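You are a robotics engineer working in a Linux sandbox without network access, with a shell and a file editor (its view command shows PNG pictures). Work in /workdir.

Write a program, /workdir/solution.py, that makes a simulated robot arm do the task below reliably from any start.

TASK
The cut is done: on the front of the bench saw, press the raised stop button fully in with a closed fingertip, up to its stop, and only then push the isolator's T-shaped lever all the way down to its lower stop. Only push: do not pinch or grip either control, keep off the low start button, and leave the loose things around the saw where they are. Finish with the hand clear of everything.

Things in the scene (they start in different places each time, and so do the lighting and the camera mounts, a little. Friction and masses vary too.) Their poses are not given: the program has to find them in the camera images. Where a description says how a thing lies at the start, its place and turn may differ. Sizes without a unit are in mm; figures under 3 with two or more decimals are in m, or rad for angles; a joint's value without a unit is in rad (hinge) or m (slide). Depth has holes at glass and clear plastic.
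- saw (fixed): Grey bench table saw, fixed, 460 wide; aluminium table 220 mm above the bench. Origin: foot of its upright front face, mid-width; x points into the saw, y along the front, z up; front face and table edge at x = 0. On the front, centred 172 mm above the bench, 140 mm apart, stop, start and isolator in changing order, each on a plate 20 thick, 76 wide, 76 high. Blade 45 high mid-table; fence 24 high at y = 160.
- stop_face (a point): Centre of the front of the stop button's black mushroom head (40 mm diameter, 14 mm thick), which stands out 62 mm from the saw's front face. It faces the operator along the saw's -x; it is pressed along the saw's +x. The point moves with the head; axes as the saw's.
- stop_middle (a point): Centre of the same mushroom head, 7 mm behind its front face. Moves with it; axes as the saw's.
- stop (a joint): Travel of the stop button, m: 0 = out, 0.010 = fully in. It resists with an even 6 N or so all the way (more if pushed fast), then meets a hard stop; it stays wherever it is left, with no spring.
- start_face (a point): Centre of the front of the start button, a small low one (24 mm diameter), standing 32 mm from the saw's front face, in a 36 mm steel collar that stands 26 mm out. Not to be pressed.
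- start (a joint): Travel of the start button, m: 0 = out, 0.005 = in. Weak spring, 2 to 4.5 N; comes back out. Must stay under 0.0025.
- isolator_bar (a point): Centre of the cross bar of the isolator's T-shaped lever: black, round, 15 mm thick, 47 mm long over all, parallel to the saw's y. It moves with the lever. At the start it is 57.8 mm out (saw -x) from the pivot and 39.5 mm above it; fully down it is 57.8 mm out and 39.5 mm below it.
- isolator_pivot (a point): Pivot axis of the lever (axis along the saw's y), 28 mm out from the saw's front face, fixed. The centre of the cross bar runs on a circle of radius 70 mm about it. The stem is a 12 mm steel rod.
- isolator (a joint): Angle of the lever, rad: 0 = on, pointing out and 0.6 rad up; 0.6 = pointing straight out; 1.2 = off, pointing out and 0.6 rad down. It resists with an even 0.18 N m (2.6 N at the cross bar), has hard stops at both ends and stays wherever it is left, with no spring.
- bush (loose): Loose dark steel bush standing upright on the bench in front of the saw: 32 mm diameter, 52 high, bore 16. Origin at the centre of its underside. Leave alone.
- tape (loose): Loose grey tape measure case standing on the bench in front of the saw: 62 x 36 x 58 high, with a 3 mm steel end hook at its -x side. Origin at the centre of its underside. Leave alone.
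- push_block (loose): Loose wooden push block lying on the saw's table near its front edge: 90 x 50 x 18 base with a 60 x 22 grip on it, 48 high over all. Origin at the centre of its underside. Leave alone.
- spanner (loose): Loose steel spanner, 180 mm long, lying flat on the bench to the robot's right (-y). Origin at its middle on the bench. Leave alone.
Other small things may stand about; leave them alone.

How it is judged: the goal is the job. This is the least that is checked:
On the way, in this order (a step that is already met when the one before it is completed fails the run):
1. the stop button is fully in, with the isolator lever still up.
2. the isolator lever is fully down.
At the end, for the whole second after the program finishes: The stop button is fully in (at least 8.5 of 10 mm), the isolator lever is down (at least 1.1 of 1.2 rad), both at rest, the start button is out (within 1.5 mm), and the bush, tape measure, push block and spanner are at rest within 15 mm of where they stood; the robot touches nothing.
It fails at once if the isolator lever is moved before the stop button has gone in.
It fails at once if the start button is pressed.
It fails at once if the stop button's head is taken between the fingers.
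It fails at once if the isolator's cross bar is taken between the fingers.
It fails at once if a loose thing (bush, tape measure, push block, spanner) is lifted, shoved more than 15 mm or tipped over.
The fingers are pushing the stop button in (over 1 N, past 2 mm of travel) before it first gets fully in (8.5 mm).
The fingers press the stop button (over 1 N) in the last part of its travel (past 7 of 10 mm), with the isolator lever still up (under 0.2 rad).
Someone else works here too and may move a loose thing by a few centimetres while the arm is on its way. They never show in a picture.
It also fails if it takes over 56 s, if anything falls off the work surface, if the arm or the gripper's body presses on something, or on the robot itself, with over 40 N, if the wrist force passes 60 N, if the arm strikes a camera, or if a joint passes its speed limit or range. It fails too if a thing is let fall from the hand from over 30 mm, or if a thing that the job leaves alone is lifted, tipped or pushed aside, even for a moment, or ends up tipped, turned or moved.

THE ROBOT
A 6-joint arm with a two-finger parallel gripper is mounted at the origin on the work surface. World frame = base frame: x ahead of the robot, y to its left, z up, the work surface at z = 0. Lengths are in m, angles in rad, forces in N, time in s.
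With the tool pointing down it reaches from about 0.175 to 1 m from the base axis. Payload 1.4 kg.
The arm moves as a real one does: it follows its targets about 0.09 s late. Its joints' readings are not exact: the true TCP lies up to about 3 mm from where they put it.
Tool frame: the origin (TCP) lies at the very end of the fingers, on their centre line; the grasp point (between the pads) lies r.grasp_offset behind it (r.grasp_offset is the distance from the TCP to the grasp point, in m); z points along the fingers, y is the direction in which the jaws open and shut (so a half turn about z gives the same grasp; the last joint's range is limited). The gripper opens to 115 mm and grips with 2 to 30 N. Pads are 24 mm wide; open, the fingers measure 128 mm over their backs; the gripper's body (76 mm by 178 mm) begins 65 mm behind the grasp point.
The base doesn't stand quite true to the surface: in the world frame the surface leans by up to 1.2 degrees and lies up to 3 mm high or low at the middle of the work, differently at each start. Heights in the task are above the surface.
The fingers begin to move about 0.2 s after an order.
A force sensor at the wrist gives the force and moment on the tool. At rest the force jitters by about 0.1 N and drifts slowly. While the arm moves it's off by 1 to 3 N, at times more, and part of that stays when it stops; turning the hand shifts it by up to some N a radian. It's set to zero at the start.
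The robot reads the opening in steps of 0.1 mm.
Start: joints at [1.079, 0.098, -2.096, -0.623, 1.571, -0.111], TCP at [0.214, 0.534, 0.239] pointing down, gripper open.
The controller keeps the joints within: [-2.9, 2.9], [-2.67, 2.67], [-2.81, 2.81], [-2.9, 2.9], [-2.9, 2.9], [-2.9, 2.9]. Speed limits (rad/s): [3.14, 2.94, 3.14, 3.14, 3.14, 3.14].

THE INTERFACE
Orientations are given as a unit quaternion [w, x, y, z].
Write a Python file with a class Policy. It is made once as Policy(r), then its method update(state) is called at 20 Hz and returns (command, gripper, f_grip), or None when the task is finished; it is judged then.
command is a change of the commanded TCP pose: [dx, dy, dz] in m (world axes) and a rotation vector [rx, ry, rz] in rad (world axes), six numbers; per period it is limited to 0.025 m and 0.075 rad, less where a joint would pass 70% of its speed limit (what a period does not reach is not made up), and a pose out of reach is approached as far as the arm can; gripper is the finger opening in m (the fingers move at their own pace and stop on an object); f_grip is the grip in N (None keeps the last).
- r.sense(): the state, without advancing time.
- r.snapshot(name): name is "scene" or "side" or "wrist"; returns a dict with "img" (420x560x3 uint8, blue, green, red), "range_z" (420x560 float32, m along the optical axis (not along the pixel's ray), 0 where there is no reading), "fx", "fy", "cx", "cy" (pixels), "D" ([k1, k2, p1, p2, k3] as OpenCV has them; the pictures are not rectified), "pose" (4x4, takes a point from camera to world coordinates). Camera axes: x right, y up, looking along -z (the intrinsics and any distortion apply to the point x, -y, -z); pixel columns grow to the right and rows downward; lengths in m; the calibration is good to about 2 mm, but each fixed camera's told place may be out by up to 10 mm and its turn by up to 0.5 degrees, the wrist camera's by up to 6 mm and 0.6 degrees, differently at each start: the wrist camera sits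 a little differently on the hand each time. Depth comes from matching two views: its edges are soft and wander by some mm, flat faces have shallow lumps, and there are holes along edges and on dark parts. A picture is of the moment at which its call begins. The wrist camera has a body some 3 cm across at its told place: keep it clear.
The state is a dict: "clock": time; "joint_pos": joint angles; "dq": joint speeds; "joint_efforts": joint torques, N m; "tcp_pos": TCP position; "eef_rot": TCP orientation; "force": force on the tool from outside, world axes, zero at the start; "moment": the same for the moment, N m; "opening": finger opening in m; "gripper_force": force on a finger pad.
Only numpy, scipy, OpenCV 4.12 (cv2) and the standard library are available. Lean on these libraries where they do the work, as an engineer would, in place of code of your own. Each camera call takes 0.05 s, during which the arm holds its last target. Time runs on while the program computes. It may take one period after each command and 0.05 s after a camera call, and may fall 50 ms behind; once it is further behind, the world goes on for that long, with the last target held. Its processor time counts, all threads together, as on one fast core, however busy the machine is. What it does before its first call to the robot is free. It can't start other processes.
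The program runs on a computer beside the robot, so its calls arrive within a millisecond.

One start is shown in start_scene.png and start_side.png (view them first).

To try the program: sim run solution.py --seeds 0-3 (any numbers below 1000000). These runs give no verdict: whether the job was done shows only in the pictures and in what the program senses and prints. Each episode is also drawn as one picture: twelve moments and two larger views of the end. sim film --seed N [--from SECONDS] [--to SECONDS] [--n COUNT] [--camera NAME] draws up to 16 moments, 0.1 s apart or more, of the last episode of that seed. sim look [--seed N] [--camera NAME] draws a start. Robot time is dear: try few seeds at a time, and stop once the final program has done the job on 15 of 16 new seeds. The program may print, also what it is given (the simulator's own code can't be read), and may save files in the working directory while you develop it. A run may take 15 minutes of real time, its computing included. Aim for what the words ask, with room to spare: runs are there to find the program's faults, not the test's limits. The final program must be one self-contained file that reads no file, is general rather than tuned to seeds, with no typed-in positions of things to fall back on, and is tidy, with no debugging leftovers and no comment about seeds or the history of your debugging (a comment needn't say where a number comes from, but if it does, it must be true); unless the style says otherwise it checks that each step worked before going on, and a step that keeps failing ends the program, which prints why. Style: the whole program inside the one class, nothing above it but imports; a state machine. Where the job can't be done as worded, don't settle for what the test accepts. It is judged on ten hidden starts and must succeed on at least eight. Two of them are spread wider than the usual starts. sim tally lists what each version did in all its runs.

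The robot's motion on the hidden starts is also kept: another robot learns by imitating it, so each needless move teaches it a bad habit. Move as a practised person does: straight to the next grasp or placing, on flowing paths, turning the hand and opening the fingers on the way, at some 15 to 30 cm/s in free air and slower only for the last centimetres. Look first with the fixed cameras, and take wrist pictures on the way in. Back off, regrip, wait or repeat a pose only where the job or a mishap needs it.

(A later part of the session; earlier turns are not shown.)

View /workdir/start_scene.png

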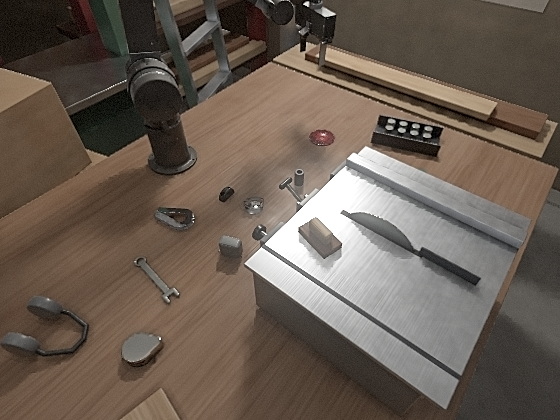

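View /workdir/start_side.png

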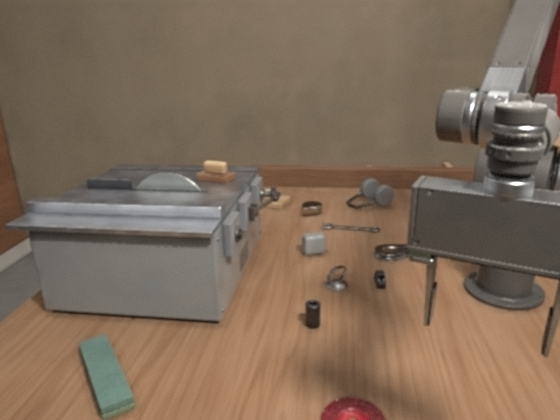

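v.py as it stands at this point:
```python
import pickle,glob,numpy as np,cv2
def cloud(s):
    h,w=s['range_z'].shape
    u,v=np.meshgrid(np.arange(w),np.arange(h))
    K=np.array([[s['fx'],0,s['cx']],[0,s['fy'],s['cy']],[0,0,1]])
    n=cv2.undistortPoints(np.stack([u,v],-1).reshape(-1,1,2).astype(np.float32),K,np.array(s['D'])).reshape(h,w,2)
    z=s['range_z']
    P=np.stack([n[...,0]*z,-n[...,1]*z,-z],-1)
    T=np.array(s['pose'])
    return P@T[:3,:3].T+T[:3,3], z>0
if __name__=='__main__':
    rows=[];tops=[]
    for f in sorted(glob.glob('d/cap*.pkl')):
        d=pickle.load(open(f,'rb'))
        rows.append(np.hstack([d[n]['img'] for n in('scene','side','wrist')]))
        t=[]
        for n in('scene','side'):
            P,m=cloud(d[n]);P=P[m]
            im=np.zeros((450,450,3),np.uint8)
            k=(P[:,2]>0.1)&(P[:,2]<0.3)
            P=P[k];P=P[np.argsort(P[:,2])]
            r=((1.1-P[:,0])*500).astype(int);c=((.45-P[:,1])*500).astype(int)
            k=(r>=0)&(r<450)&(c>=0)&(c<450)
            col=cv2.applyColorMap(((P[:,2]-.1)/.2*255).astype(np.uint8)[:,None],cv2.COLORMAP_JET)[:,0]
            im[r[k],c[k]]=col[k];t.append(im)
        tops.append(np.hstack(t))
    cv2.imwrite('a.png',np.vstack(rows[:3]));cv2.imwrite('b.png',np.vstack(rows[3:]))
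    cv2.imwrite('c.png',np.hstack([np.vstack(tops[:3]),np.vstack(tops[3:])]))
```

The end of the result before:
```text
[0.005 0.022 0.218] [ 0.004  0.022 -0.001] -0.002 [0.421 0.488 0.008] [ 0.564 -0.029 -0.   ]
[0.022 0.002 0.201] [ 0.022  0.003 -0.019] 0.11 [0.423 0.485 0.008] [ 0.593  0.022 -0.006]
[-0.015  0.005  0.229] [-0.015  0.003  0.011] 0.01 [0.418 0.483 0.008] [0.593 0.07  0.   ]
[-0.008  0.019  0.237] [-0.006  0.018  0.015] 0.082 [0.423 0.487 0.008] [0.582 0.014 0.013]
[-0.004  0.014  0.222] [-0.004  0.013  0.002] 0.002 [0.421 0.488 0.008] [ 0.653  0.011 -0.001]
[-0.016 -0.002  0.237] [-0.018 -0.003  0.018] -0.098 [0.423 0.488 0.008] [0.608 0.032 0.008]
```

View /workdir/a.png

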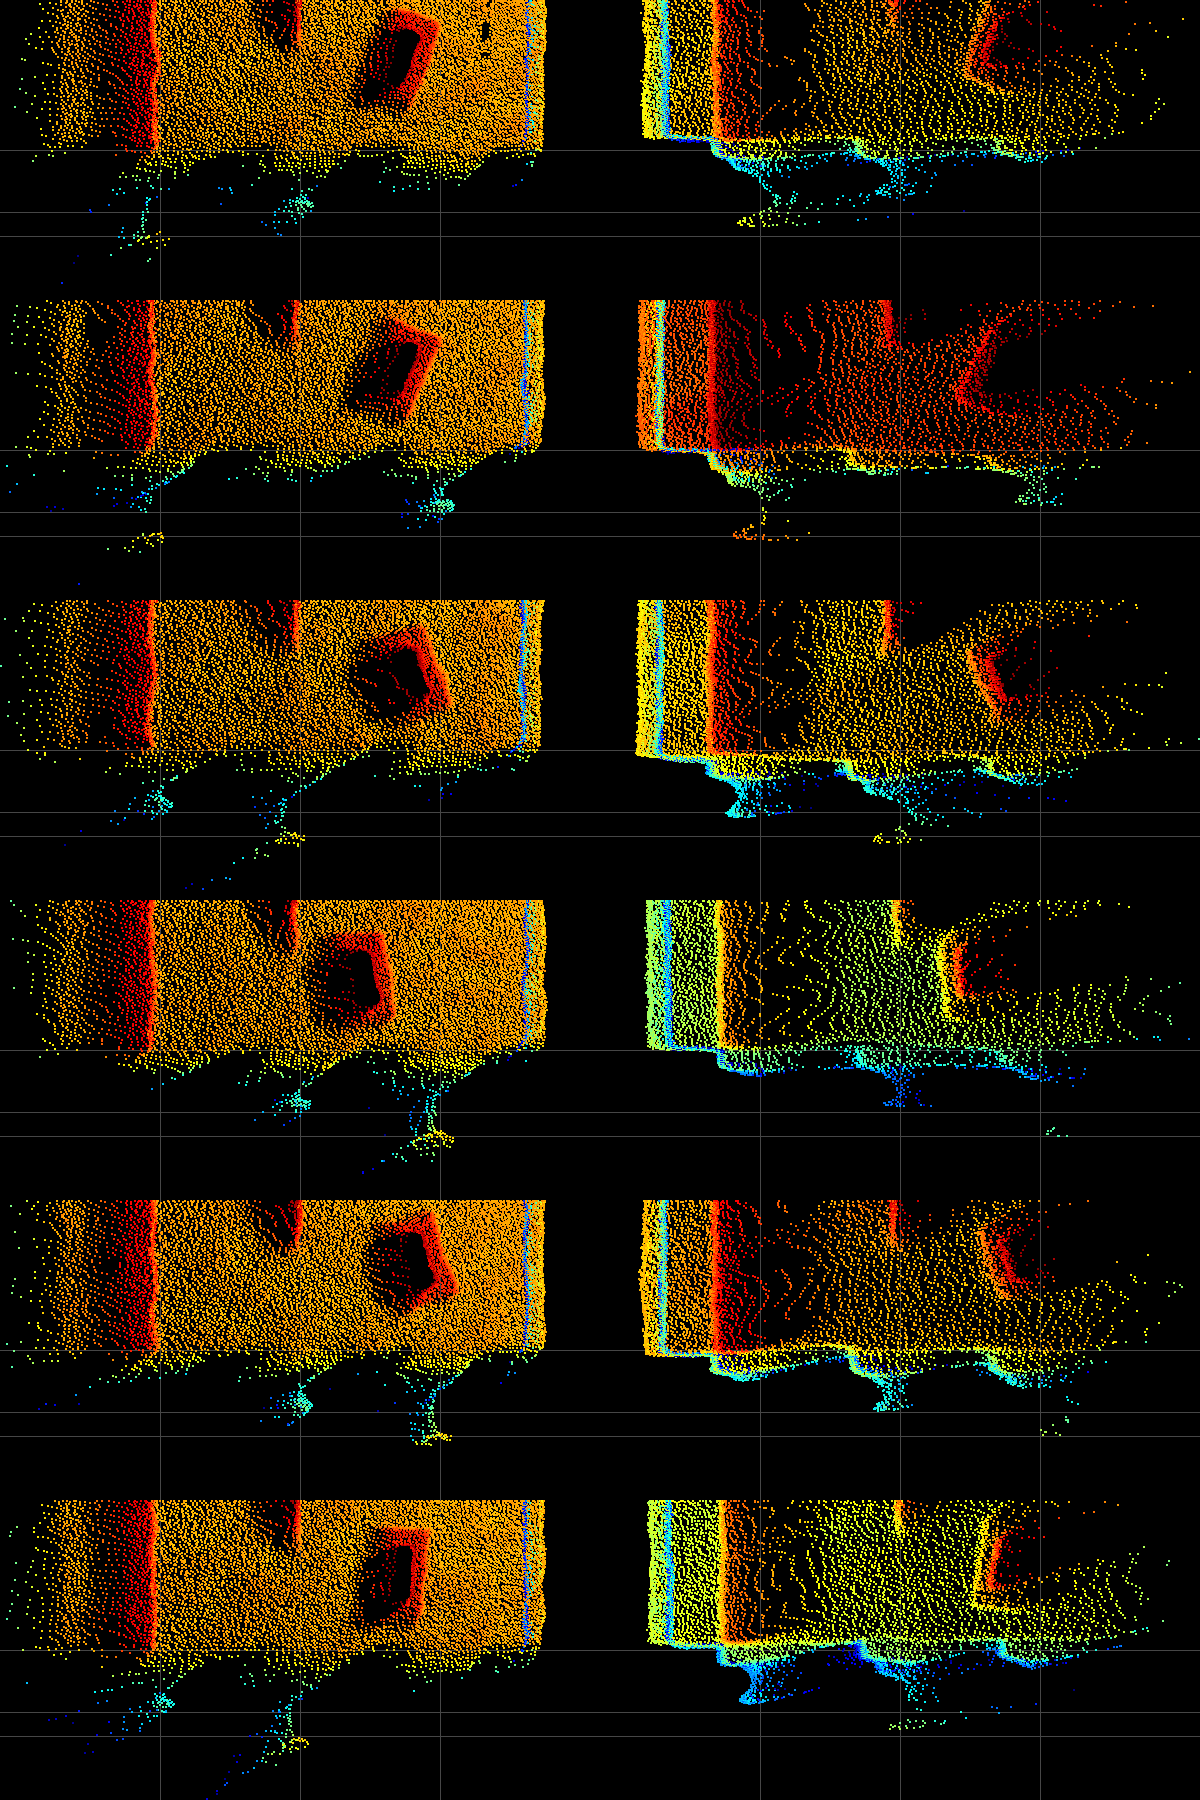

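```bash
cd /workdir; cat > ex.py <<'E'
import numpy as np, pickle, time, cv2
from scipy.spatial.transform import Rotation as Rot, Slerp
def cloud(s):
    h,w=s['range_z'].shape
    u,v=np.meshgrid(np.arange(w),np.arange(h))
    K=np.array([[s['fx'],0,s['cx']],[0,s['fy'],s['cy']],[0,0,1]])
    n=cv2.undistortPoints(np.stack([u,v],-1).reshape(-1,1,2).astype(np.float32),K,np.array(s['D'])).reshape(h,w,2)
    z=s['range_z']
    P=np.stack([n[...,0]*z,-n[...,1]*z,-z],-1)
    T=np.array(s['pose'])
    return P@T[:3,:3].T+T[:3,3], z>0
def plane(P,tol):
    k=np.abs(P[:,2]-np.median(P[:,2]))<0.02
    for t in (0.01,0.006,tol,tol):
        A=np.c_[P[:,:2],np.ones(len(P))]
        c=np.linalg.lstsq(A[k],P[k,2],rcond=None)[0]; k=np.abs(A@c-P[:,2])<t
    return c,k
class Policy:
    def __init__(s,r):
        s.r=r; s.g=None; s.log=[]; s.pics=[]
    def update(s,st):
        s.st=st
        if s.g is None: s.g=s.run()
        s.log.append(st)
        return next(s.g,None)
    def to(s,p,R):
        c=np.r_[p-s.p,(R*s.R.inv()).as_rotvec()]; s.p,s.R=p,R; s.st['cmd']=p
        return c,0.0,20.
    def run(s):
        sc=s.r.snapshot('scene')
        W,m=cloud(sc)
        band=(m&(np.abs(W[...,2]-.22)<.035)&(np.hypot(W[...,0],W[...,1])<1.3)).astype(np.uint8)
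        n,l,ss,_=cv2.connectedComponentsWithStats(band); b=l==1+np.argmax(ss[1:,4])
        c,k=plane(W[b],.004)
        top=np.zeros_like(band);top[b]=k
        top=cv2.morphologyEx(top,cv2.MORPH_OPEN,np.ones((3,3),np.uint8))
        Q=W[top>0]
        _,_,ang=cv2.minAreaRect(Q[:,:2].astype(np.float32))
        yaw=np.radians((ang+45)%90-45)
        z=np.array([-c[0],-c[1],1]);z/=np.linalg.norm(z);x=np.array([np.cos(yaw),np.sin(yaw),0]);x-=z*(x@z);x/=np.linalg.norm(x)
        R=np.c_[x,np.cross(z,x),z]
        L=Q@R; lo,hi=np.percentile(L,[.2,99.8],axis=0)
        o=R@np.array([lo[0],(lo[1]+hi[1])/2,np.median(L[:,2])-.22])
        L=(W[m]-o)@R
        cnt=lambda c,h:int((np.abs(L-c)<h).all(1).sum())
        ys=[-.14,0,.14]
        a=[cnt([-.055,y,.18],[.015,.025,.022]) for y in ys];b=[cnt([-.086,y,.212],[.015,.03,.015]) for y in ys]
        print(a,b,o,yaw)
        ys_,yb=ys[np.argmax(a)],ys[np.argmax(b)]
        w=lambda *p:o+R@np.array(p)
        ori=lambda t:Rot.from_matrix(R)*Rot.from_euler('y',-t)*Rot.from_euler('x',np.pi)
        s.p=s.st['tcp_pos'].copy(); s.R=Rot.from_quat(np.roll(s.st['eef_rot'],-1))
        def seg(P,R1,N,at):
            P=[s.p]+P; sl=Slerp([0,1],Rot.concatenate([s.R,R1]))
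            for i in range(1,N+1):
                u=i/N;u=u*u*(3-2*u)
                q=np.array(P)
                while len(q)>1:q=q[:-1]*(1-u)+q[1:]*u
                if i in at: s.pics.append((s.r.snapshot('wrist'),s.st))
                yield s.to(q[0],sl(min(1,u*1.2)))
            for i in range(8): yield s.to(s.p,s.R)
            s.pics.append((s.r.snapshot('wrist'),s.st))
        yield from seg([w(-.2,ys_+.12,.24),w(-.18,ys_,.18),w(-.095,ys_,.18)],ori(.85),66,(30,40,50))
        yield from seg([w(-.17,ys_,.2),w(-.15,yb,.3),w(-.09,yb,.255)],ori(.2),40,(25,))
        pickle.dump(dict(o=o,R=R,ys=ys_,yb=yb,pics=s.pics,log=s.log,scene=sc),open('d/ex_%d.pkl'%int(o[0]*1e5),'wb'))
E
sim run ex.py --seeds 0-2; ls pics d
```

```text
seed 0: ran (8.73 s, 0.98 s of it while the program computed)
  peaks (forces smoothed over 0.04 s; joint_speed as a share of its limit): {'wrist_N': 1.82, 'joint_speed': 0.6}
  printed:
    [36, 61, 0] [53, 0, 0] [0.58245754 0.01360587 0.01265026] 0.08193157669217771
seed 1: ran (8.16 s, 0.41 s of it while the program computed)
  peaks (forces smoothed over 0.04 s; joint_speed as a share of its limit): {'wrist_N': 1.53, 'joint_speed': 0.5}
  printed:
    [0, 19, 53] [0, 27, 0] [5.92737109e-01 7.04001904e-02 1.04898550e-04] 0.010333168018940225
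seed 2: ran (8.27 s, 0.52 s of it while the program computed)
  peaks (forces smoothed over 0.04 s; joint_speed as a share of its limit): {'wrist_N': 4.54, 'joint_speed': 0.57}
  printed:
    [0, 53, 12] [0, 0, 16] [ 5.63967996e-01 -2.90730365e-02 -3.92314007e-04] -0.00202799717009534
seed 0 drawn, picture: /workdir/pics/film_9_0.png
seed 1 drawn, picture: /workdir/pics/film_9_1.png
seed 2 drawn, picture: /workdir/pics/film_9_2.png
3 run
d:
cap_1799220359744.pkl
cap_1799220359780.pkl
cap_1799220359824.pkl
cap_1799220359860.pkl
cap_1799220364054.pkl
cap_1799220364249.pkl
ex_56396.pkl
ex_58245.pkl
ex_59273.pkl

pics:
film_9_0.png
film_9_1.png
film_9_2.png
```

```bash
cd /workdir; cat > p2.py <<'E'
from v import *
rows=[]
for f in sorted(glob.glob('d/ex*.pkl')):
    d=pickle.load(open(f,'rb'))
    a=[];b=[]
    for s,st in d['pics'][1:]:
        a.append(cv2.resize(s['img'],(400,300)));z=s['range_z']
        c=cv2.applyColorMap(np.clip(z/.5*255,0,255).astype(np.uint8),cv2.COLORMAP_JET);c[z==0]=0;b.append(cv2.resize(c,(400,300)))
        print(np.round(st['joint_pos'],2),np.round((st['tcp_pos']-d['o'])@d['R'],4),st['opening'],np.round(st['force'],1))
    rows+=[np.hstack(a),np.hstack(b)]
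cv2.imwrite('a.png',np.vstack(rows))
E
python p2.py
```

View /workdir/a.png

View /workdir/pics/film_9_2.png

```text
[-0.15 -0.01 -2.81 -1.83  1.77 -0.44] [-0.1532  0.0799  0.2133] 0.00041999999999999996 [-1.2 -1.2  0.4]
[-0.27  0.46 -2.73 -2.41  1.8  -0.21] [-0.1136  0.0232  0.1965] 0.00041999999999999996 [-1.5 -0.7 -0.3]
[-0.27  0.53 -2.62 -2.39  1.79 -0.17] [-0.0688  0.0084  0.1913] 0.00041999999999999996 [-1.3 -1.1  0.1]
[-0.02 -0.28 -2.58 -1.12  1.6  -0.01] [-0.1152  0.0963  0.2655] 0.00041999999999999996 [-1.4 -1.1 -0.5]
[ 0.1  -0.13 -2.33 -0.83  1.58  0.1 ] [-0.064   0.1482  0.2662] 0.00041999999999999996 [-1.2 -0.9  0. ]
[-0.1  -0.04 -2.81 -1.79  1.78 -0.45] [-0.1723  0.0715  0.2033] 0.00041999999999999996 [ 3.3 -2.8  3.9]
[-0.23  0.43 -2.74 -2.38  1.82 -0.24] [-0.134   0.0157  0.1873] 0.00041999999999999996 [ 2.7 -3.8  3.9]
[-0.23  0.5  -2.62 -2.37  1.81 -0.19] [-0.0894  0.001   0.1821] 0.00041999999999999996 [ 2.6 -4.   4.2]
[-0.42 -0.26 -2.54 -1.05  1.77 -0.46] [-0.1355 -0.0858  0.2564] 0.00041999999999999996 [ 3.1 -4.1  2.2]
[-0.43 -0.08 -2.28 -0.79  1.68 -0.5 ] [-0.0846 -0.1388  0.2569] 0.00041999999999999996 [ 4.2 -3.9  0.8]
[ 0.52  0.2  -2.61 -1.83  1.39  0.09] [-0.1806  0.1955  0.2029] 0.00041999999999999996 [-4.3 -1.  -1.5]
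[ 0.45  0.49 -2.56 -2.25  1.28  0.28] [-0.1395  0.1523  0.1863] 0.00041999999999999996 [-5.9 -0.  -2.1]
[ 0.38  0.56 -2.48 -2.27  1.3   0.26] [-0.095   0.1402  0.1802] 0.00041999999999999996 [-5.5  0.  -2.2]
[ 0.14 -0.19 -2.55 -1.16  1.53  0.12] [-0.1417  0.0524  0.2535] 0.00041999999999999996 [-4.1 -0.2 -0.3]
[ 0.01 -0.11 -2.35 -0.85  1.58 -0.  ] [-9.02e-02  2.00e-04  2.55e-01] 0.00041999999999999996 [-4.2  0.1 -0.4]
```

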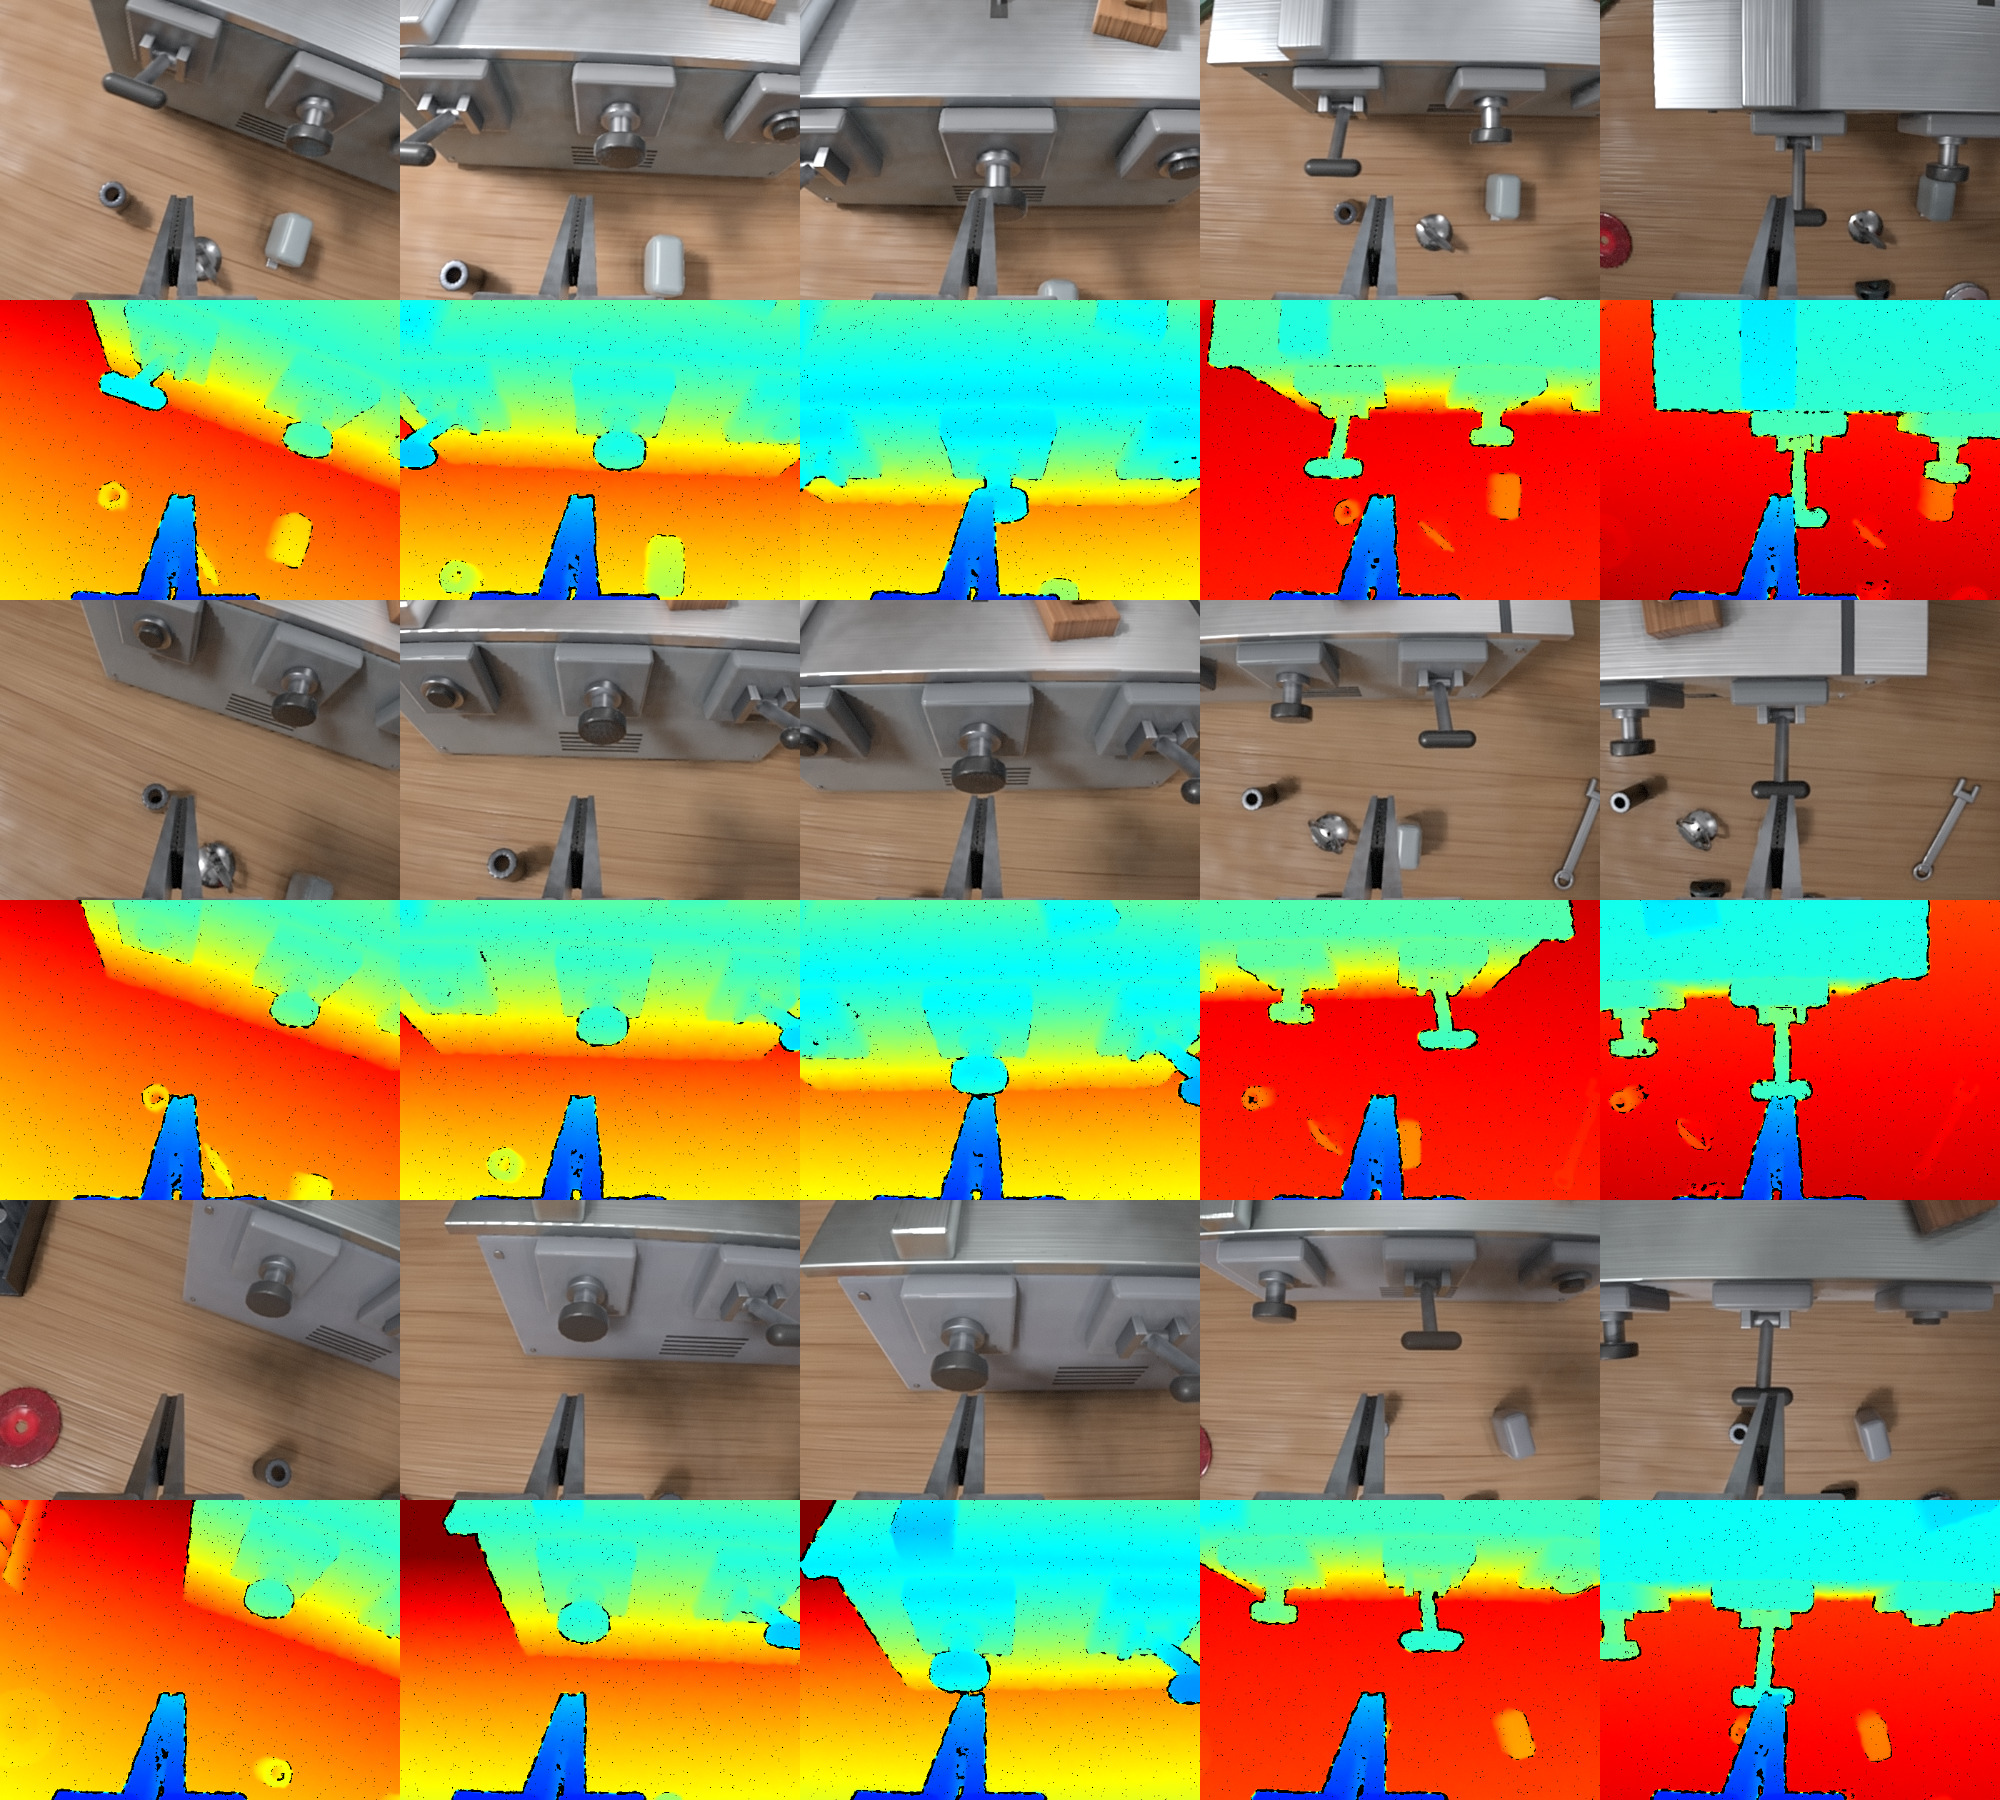

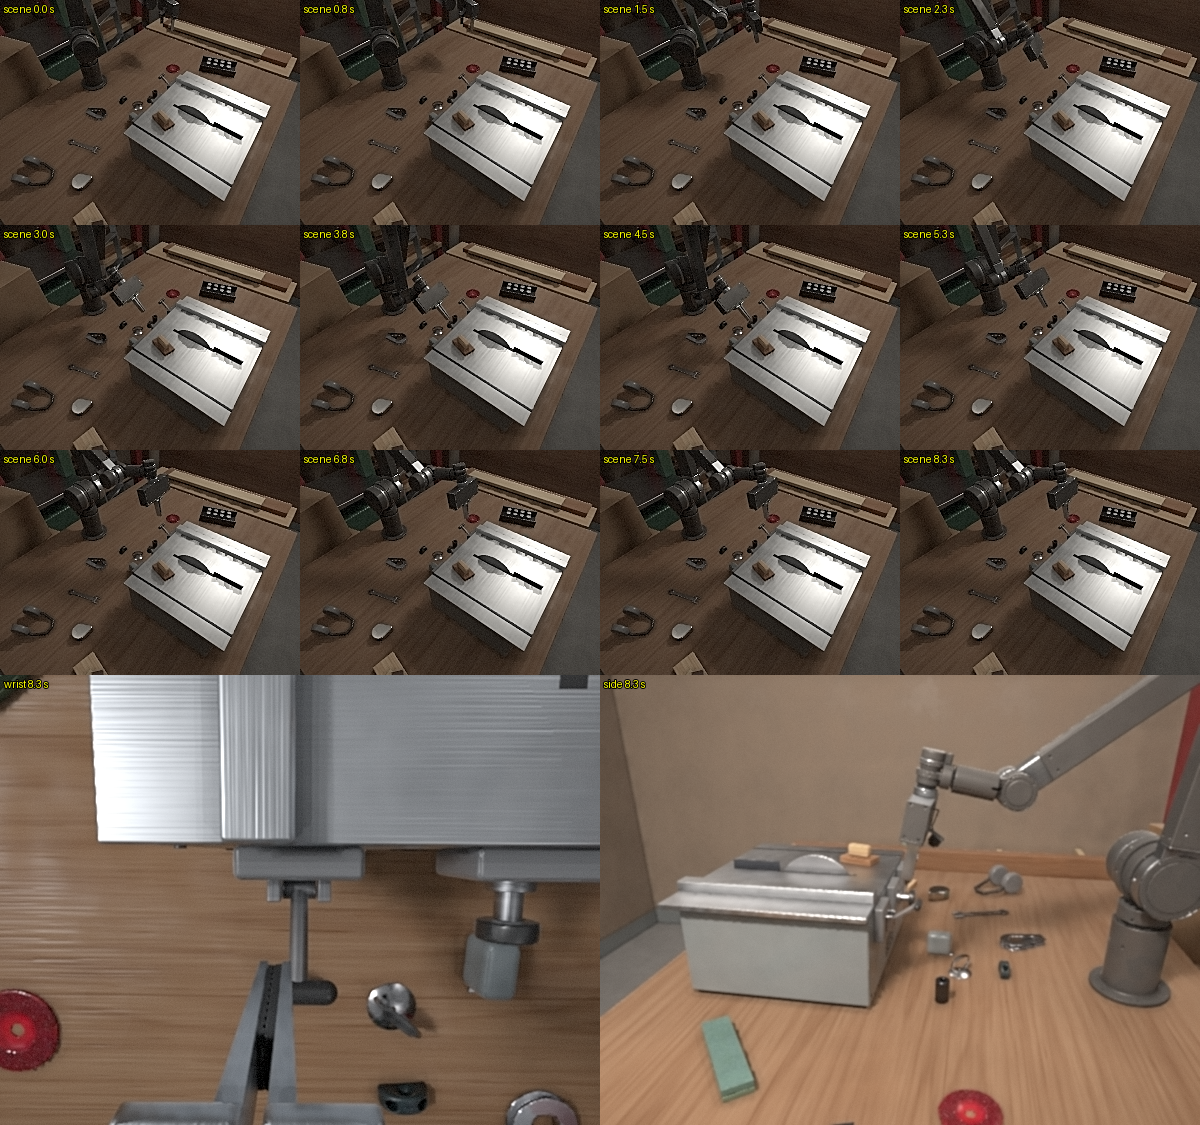

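```bash
cd /workdir; cat > kin.py <<'E'
from v import *
from scipy.spatial.transform import Rotation as Rot
from scipy.optimize import least_squares
def fk(q,p,pts=False):
    d1,a2,a3,d4,d5,d6,a1=p
    R=Rot.from_euler('z',q[0]).as_matrix()
    u=lambda a:np.array([np.sin(a),0,np.cos(a)])
    t2=-q[1];t3=t2-q[2];t4=t3+q[3]
    if SG: t2=q[1];t3=t2-q[2];t4=t3+q[3]
    S=np.array([a1,0,d1]);E=S+a2*u(t2);W=E+a3*u(t3);W2=W+[0,d4,0]+d5*u(t4)
    z=np.sin(q[4])*u(t4+np.pi/2)+np.cos(q[4])*np.array([0,S5,0])
    if pts: return [R@a for a in (S,E,W,W2,W2+d6*z)]
    return R@(W2+d6*z),R@z
L=[]
for f in sorted(glob.glob('d/ex*.pkl')): L+=pickle.load(open(f,'rb'))['log'][::4]
for SG in(0,1):
  for S5 in(1,-1):
    r=least_squares(lambda p:np.concatenate([fk(s['joint_pos'],p)[0]-s['tcp_pos'] for s in L]),[.2,.45,.45,.06,.1,.25,0])
    print(SG,S5,r.x.round(4),np.abs(r.fun).max())
d=pickle.load(open('d/ex_59273.pkl','rb'))
for s in d['log'][:80:2]:
    if 'cmd' in s: print(round(s['clock'],2),np.round((s['cmd']-s['tcp_pos'])*1000,1),s['force'].round(1),s['opening'])
E
python kin.py
```

```text
0 1 [ 0.5216 -0.3905  0.058   0.0658  0.0706 -0.1604  0.427 ] 0.05354766023535232
0 -1 [ 0.2344  0.109   0.1482  0.0723 -0.0469 -0.0163  0.4298] 0.06756915943344866
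1 1 [-0.1294  0.2658  0.0879  0.0658  0.0839 -0.1618  0.4085] 0.03873178372089148
1 -1 [ 0.277   0.4344  0.4439  0.0639  0.1684  0.2119 -0.    ] 3.3300417978665564e-11
0.0 [ 0.4 -0.4  0. ] [0. 0. 0.] 0.11507999999999999
0.56 [ 3.2 -3.7 -0. ] [-0.1  0.2  0. ] 0.11507999999999999
0.66 [ 6.6 -8.9 -0.7] [ 0.2  0.8 -0.1] 0.11507999999999999
0.76 [  9.8 -12.5  -0.4] [-0.3  0.9 -0.8] 0.10527999999999998
0.86 [ 12.6 -15.2  -0.1] [-0.8  0.4 -0.5] 0.09015999999999999
0.96 [ 14.6 -17.7  -0.3] [ 0.1  0.1 -0.6] 0.07433999999999999
1.06 [ 16.1 -20.1  -0.9] [-1.1 -0.2  0.3] 0.058379999999999994
1.16 [ 17.3 -22.1  -1.4] [-1.2 -0.4 -0.7] 0.042559999999999994
1.26 [ 18.1 -23.6  -2.1] [-0.7  0.4 -0.2] 0.0266
1.36 [ 18.4 -24.7  -2.8] [-0.7 -0.1  0.4] 0.01078
1.46 [ 18.4 -25.3  -3.5] [-0.9  0.5 -0.7] 0.0013999999999999998
1.56 [ 18.1 -25.4  -4.3] [-1.7 -0.3  0. ] 0.00041999999999999996
1.66 [ 17.6 -25.2  -5. ] [-2.   0.2 -0.8] 0.00041999999999999996
1.76 [ 16.9 -24.6  -6.2] [-2.7 -1.  -0.3] 0.00041999999999999996
1.86 [ 16.  -23.7  -7.4] [-2.6 -0.4  1.3] 0.00041999999999999996
2.01 [ 12.6 -15.9  -4. ] [-2.8 -1.3 -1.7] 0.00041999999999999996
2.11 [ 14.  -21.1  -8.3] [-3.2 -0.2 -0.1] 0.00041999999999999996
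2.21 [ 13.  -20.   -9.8] [-2.6  0.1 -1. ] 0.00041999999999999996
2.31 [ 13.  -17.3  -8.1] [-3.1 -0.9 -0.6] 0.00041999999999999996
2.41 [ 12.4 -15.2  -7.4] [-4.  -1.  -0.9] 0.00041999999999999996
2.56 [ 9.5 -9.4 -2.7] [-4.1 -0.2 -2.7] 0.00041999999999999996
2.66 [ 11.6 -10.9  -6.2] [-4.6 -0.6 -0.4] 0.00041999999999999996
2.76 [11.3 -9.2 -7.1] [-5.1 -0.8 -0.7] 0.00041999999999999996
2.86 [11.  -7.  -4.7] [-4.6 -0.3 -2.5] 0.00041999999999999996
2.96 [10.6 -5.2 -3.3] [-5.8 -0.6 -2. ] 0.00041999999999999996
3.11 [ 7.7 -3.  -0.4] [-5.2 -0.2 -2.9] 0.00041999999999999996
3.21 [ 9.9 -3.1 -0.4] [-5.1 -0.2 -3.1] 0.00041999999999999996
3.31 [ 8.6 -2.  -3.2] [-5.7  0.2 -2.4] 0.00041999999999999996
3.41 [ 6.9 -1.2 -3.7] [-5.  -0.2 -2. ] 0.00041999999999999996
3.51 [ 5.9 -0.6 -2.2] [-5.6  0.2 -2.5] 0.00041999999999999996
3.61 [ 4.9 -0.2 -1. ] [-5.2  0.1 -2.9] 0.00041999999999999996
3.71 [ 3.6 -0.1 -0.5] [-5.3  0.1 -2.8] 0.00041999999999999996
3.81 [ 2.  -0.1 -0.4] [-5.5  0.2 -2.6] 0.00041999999999999996
3.91 [ 0.4 -0.2 -0.4] [-5.6  0.1 -2.2] 0.00041999999999999996
4.01 [-0.1 -0.2 -0.3] [-5.5  0.2 -2.3] 0.00041999999999999996
4.11 [-0.1 -0.2 -0.2] [-5.3  0.2 -2.2] 0.00041999999999999996
4.21 [-0.1 -0.2 -0.2] [-5.5  0.1 -2.3] 0.00041999999999999996
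4.31 [-0.5 -0.2 -0.1] [-5.5  0.  -2.2] 0.00041999999999999996
4.46 [-3.5 -0.3  1.2] [-5.5 -0.1 -2.1] 0.00041999999999999996
4.56 [-7.4 -0.7  4.5] [-4.9  0.2 -2.4] 0.00041999999999999996
```

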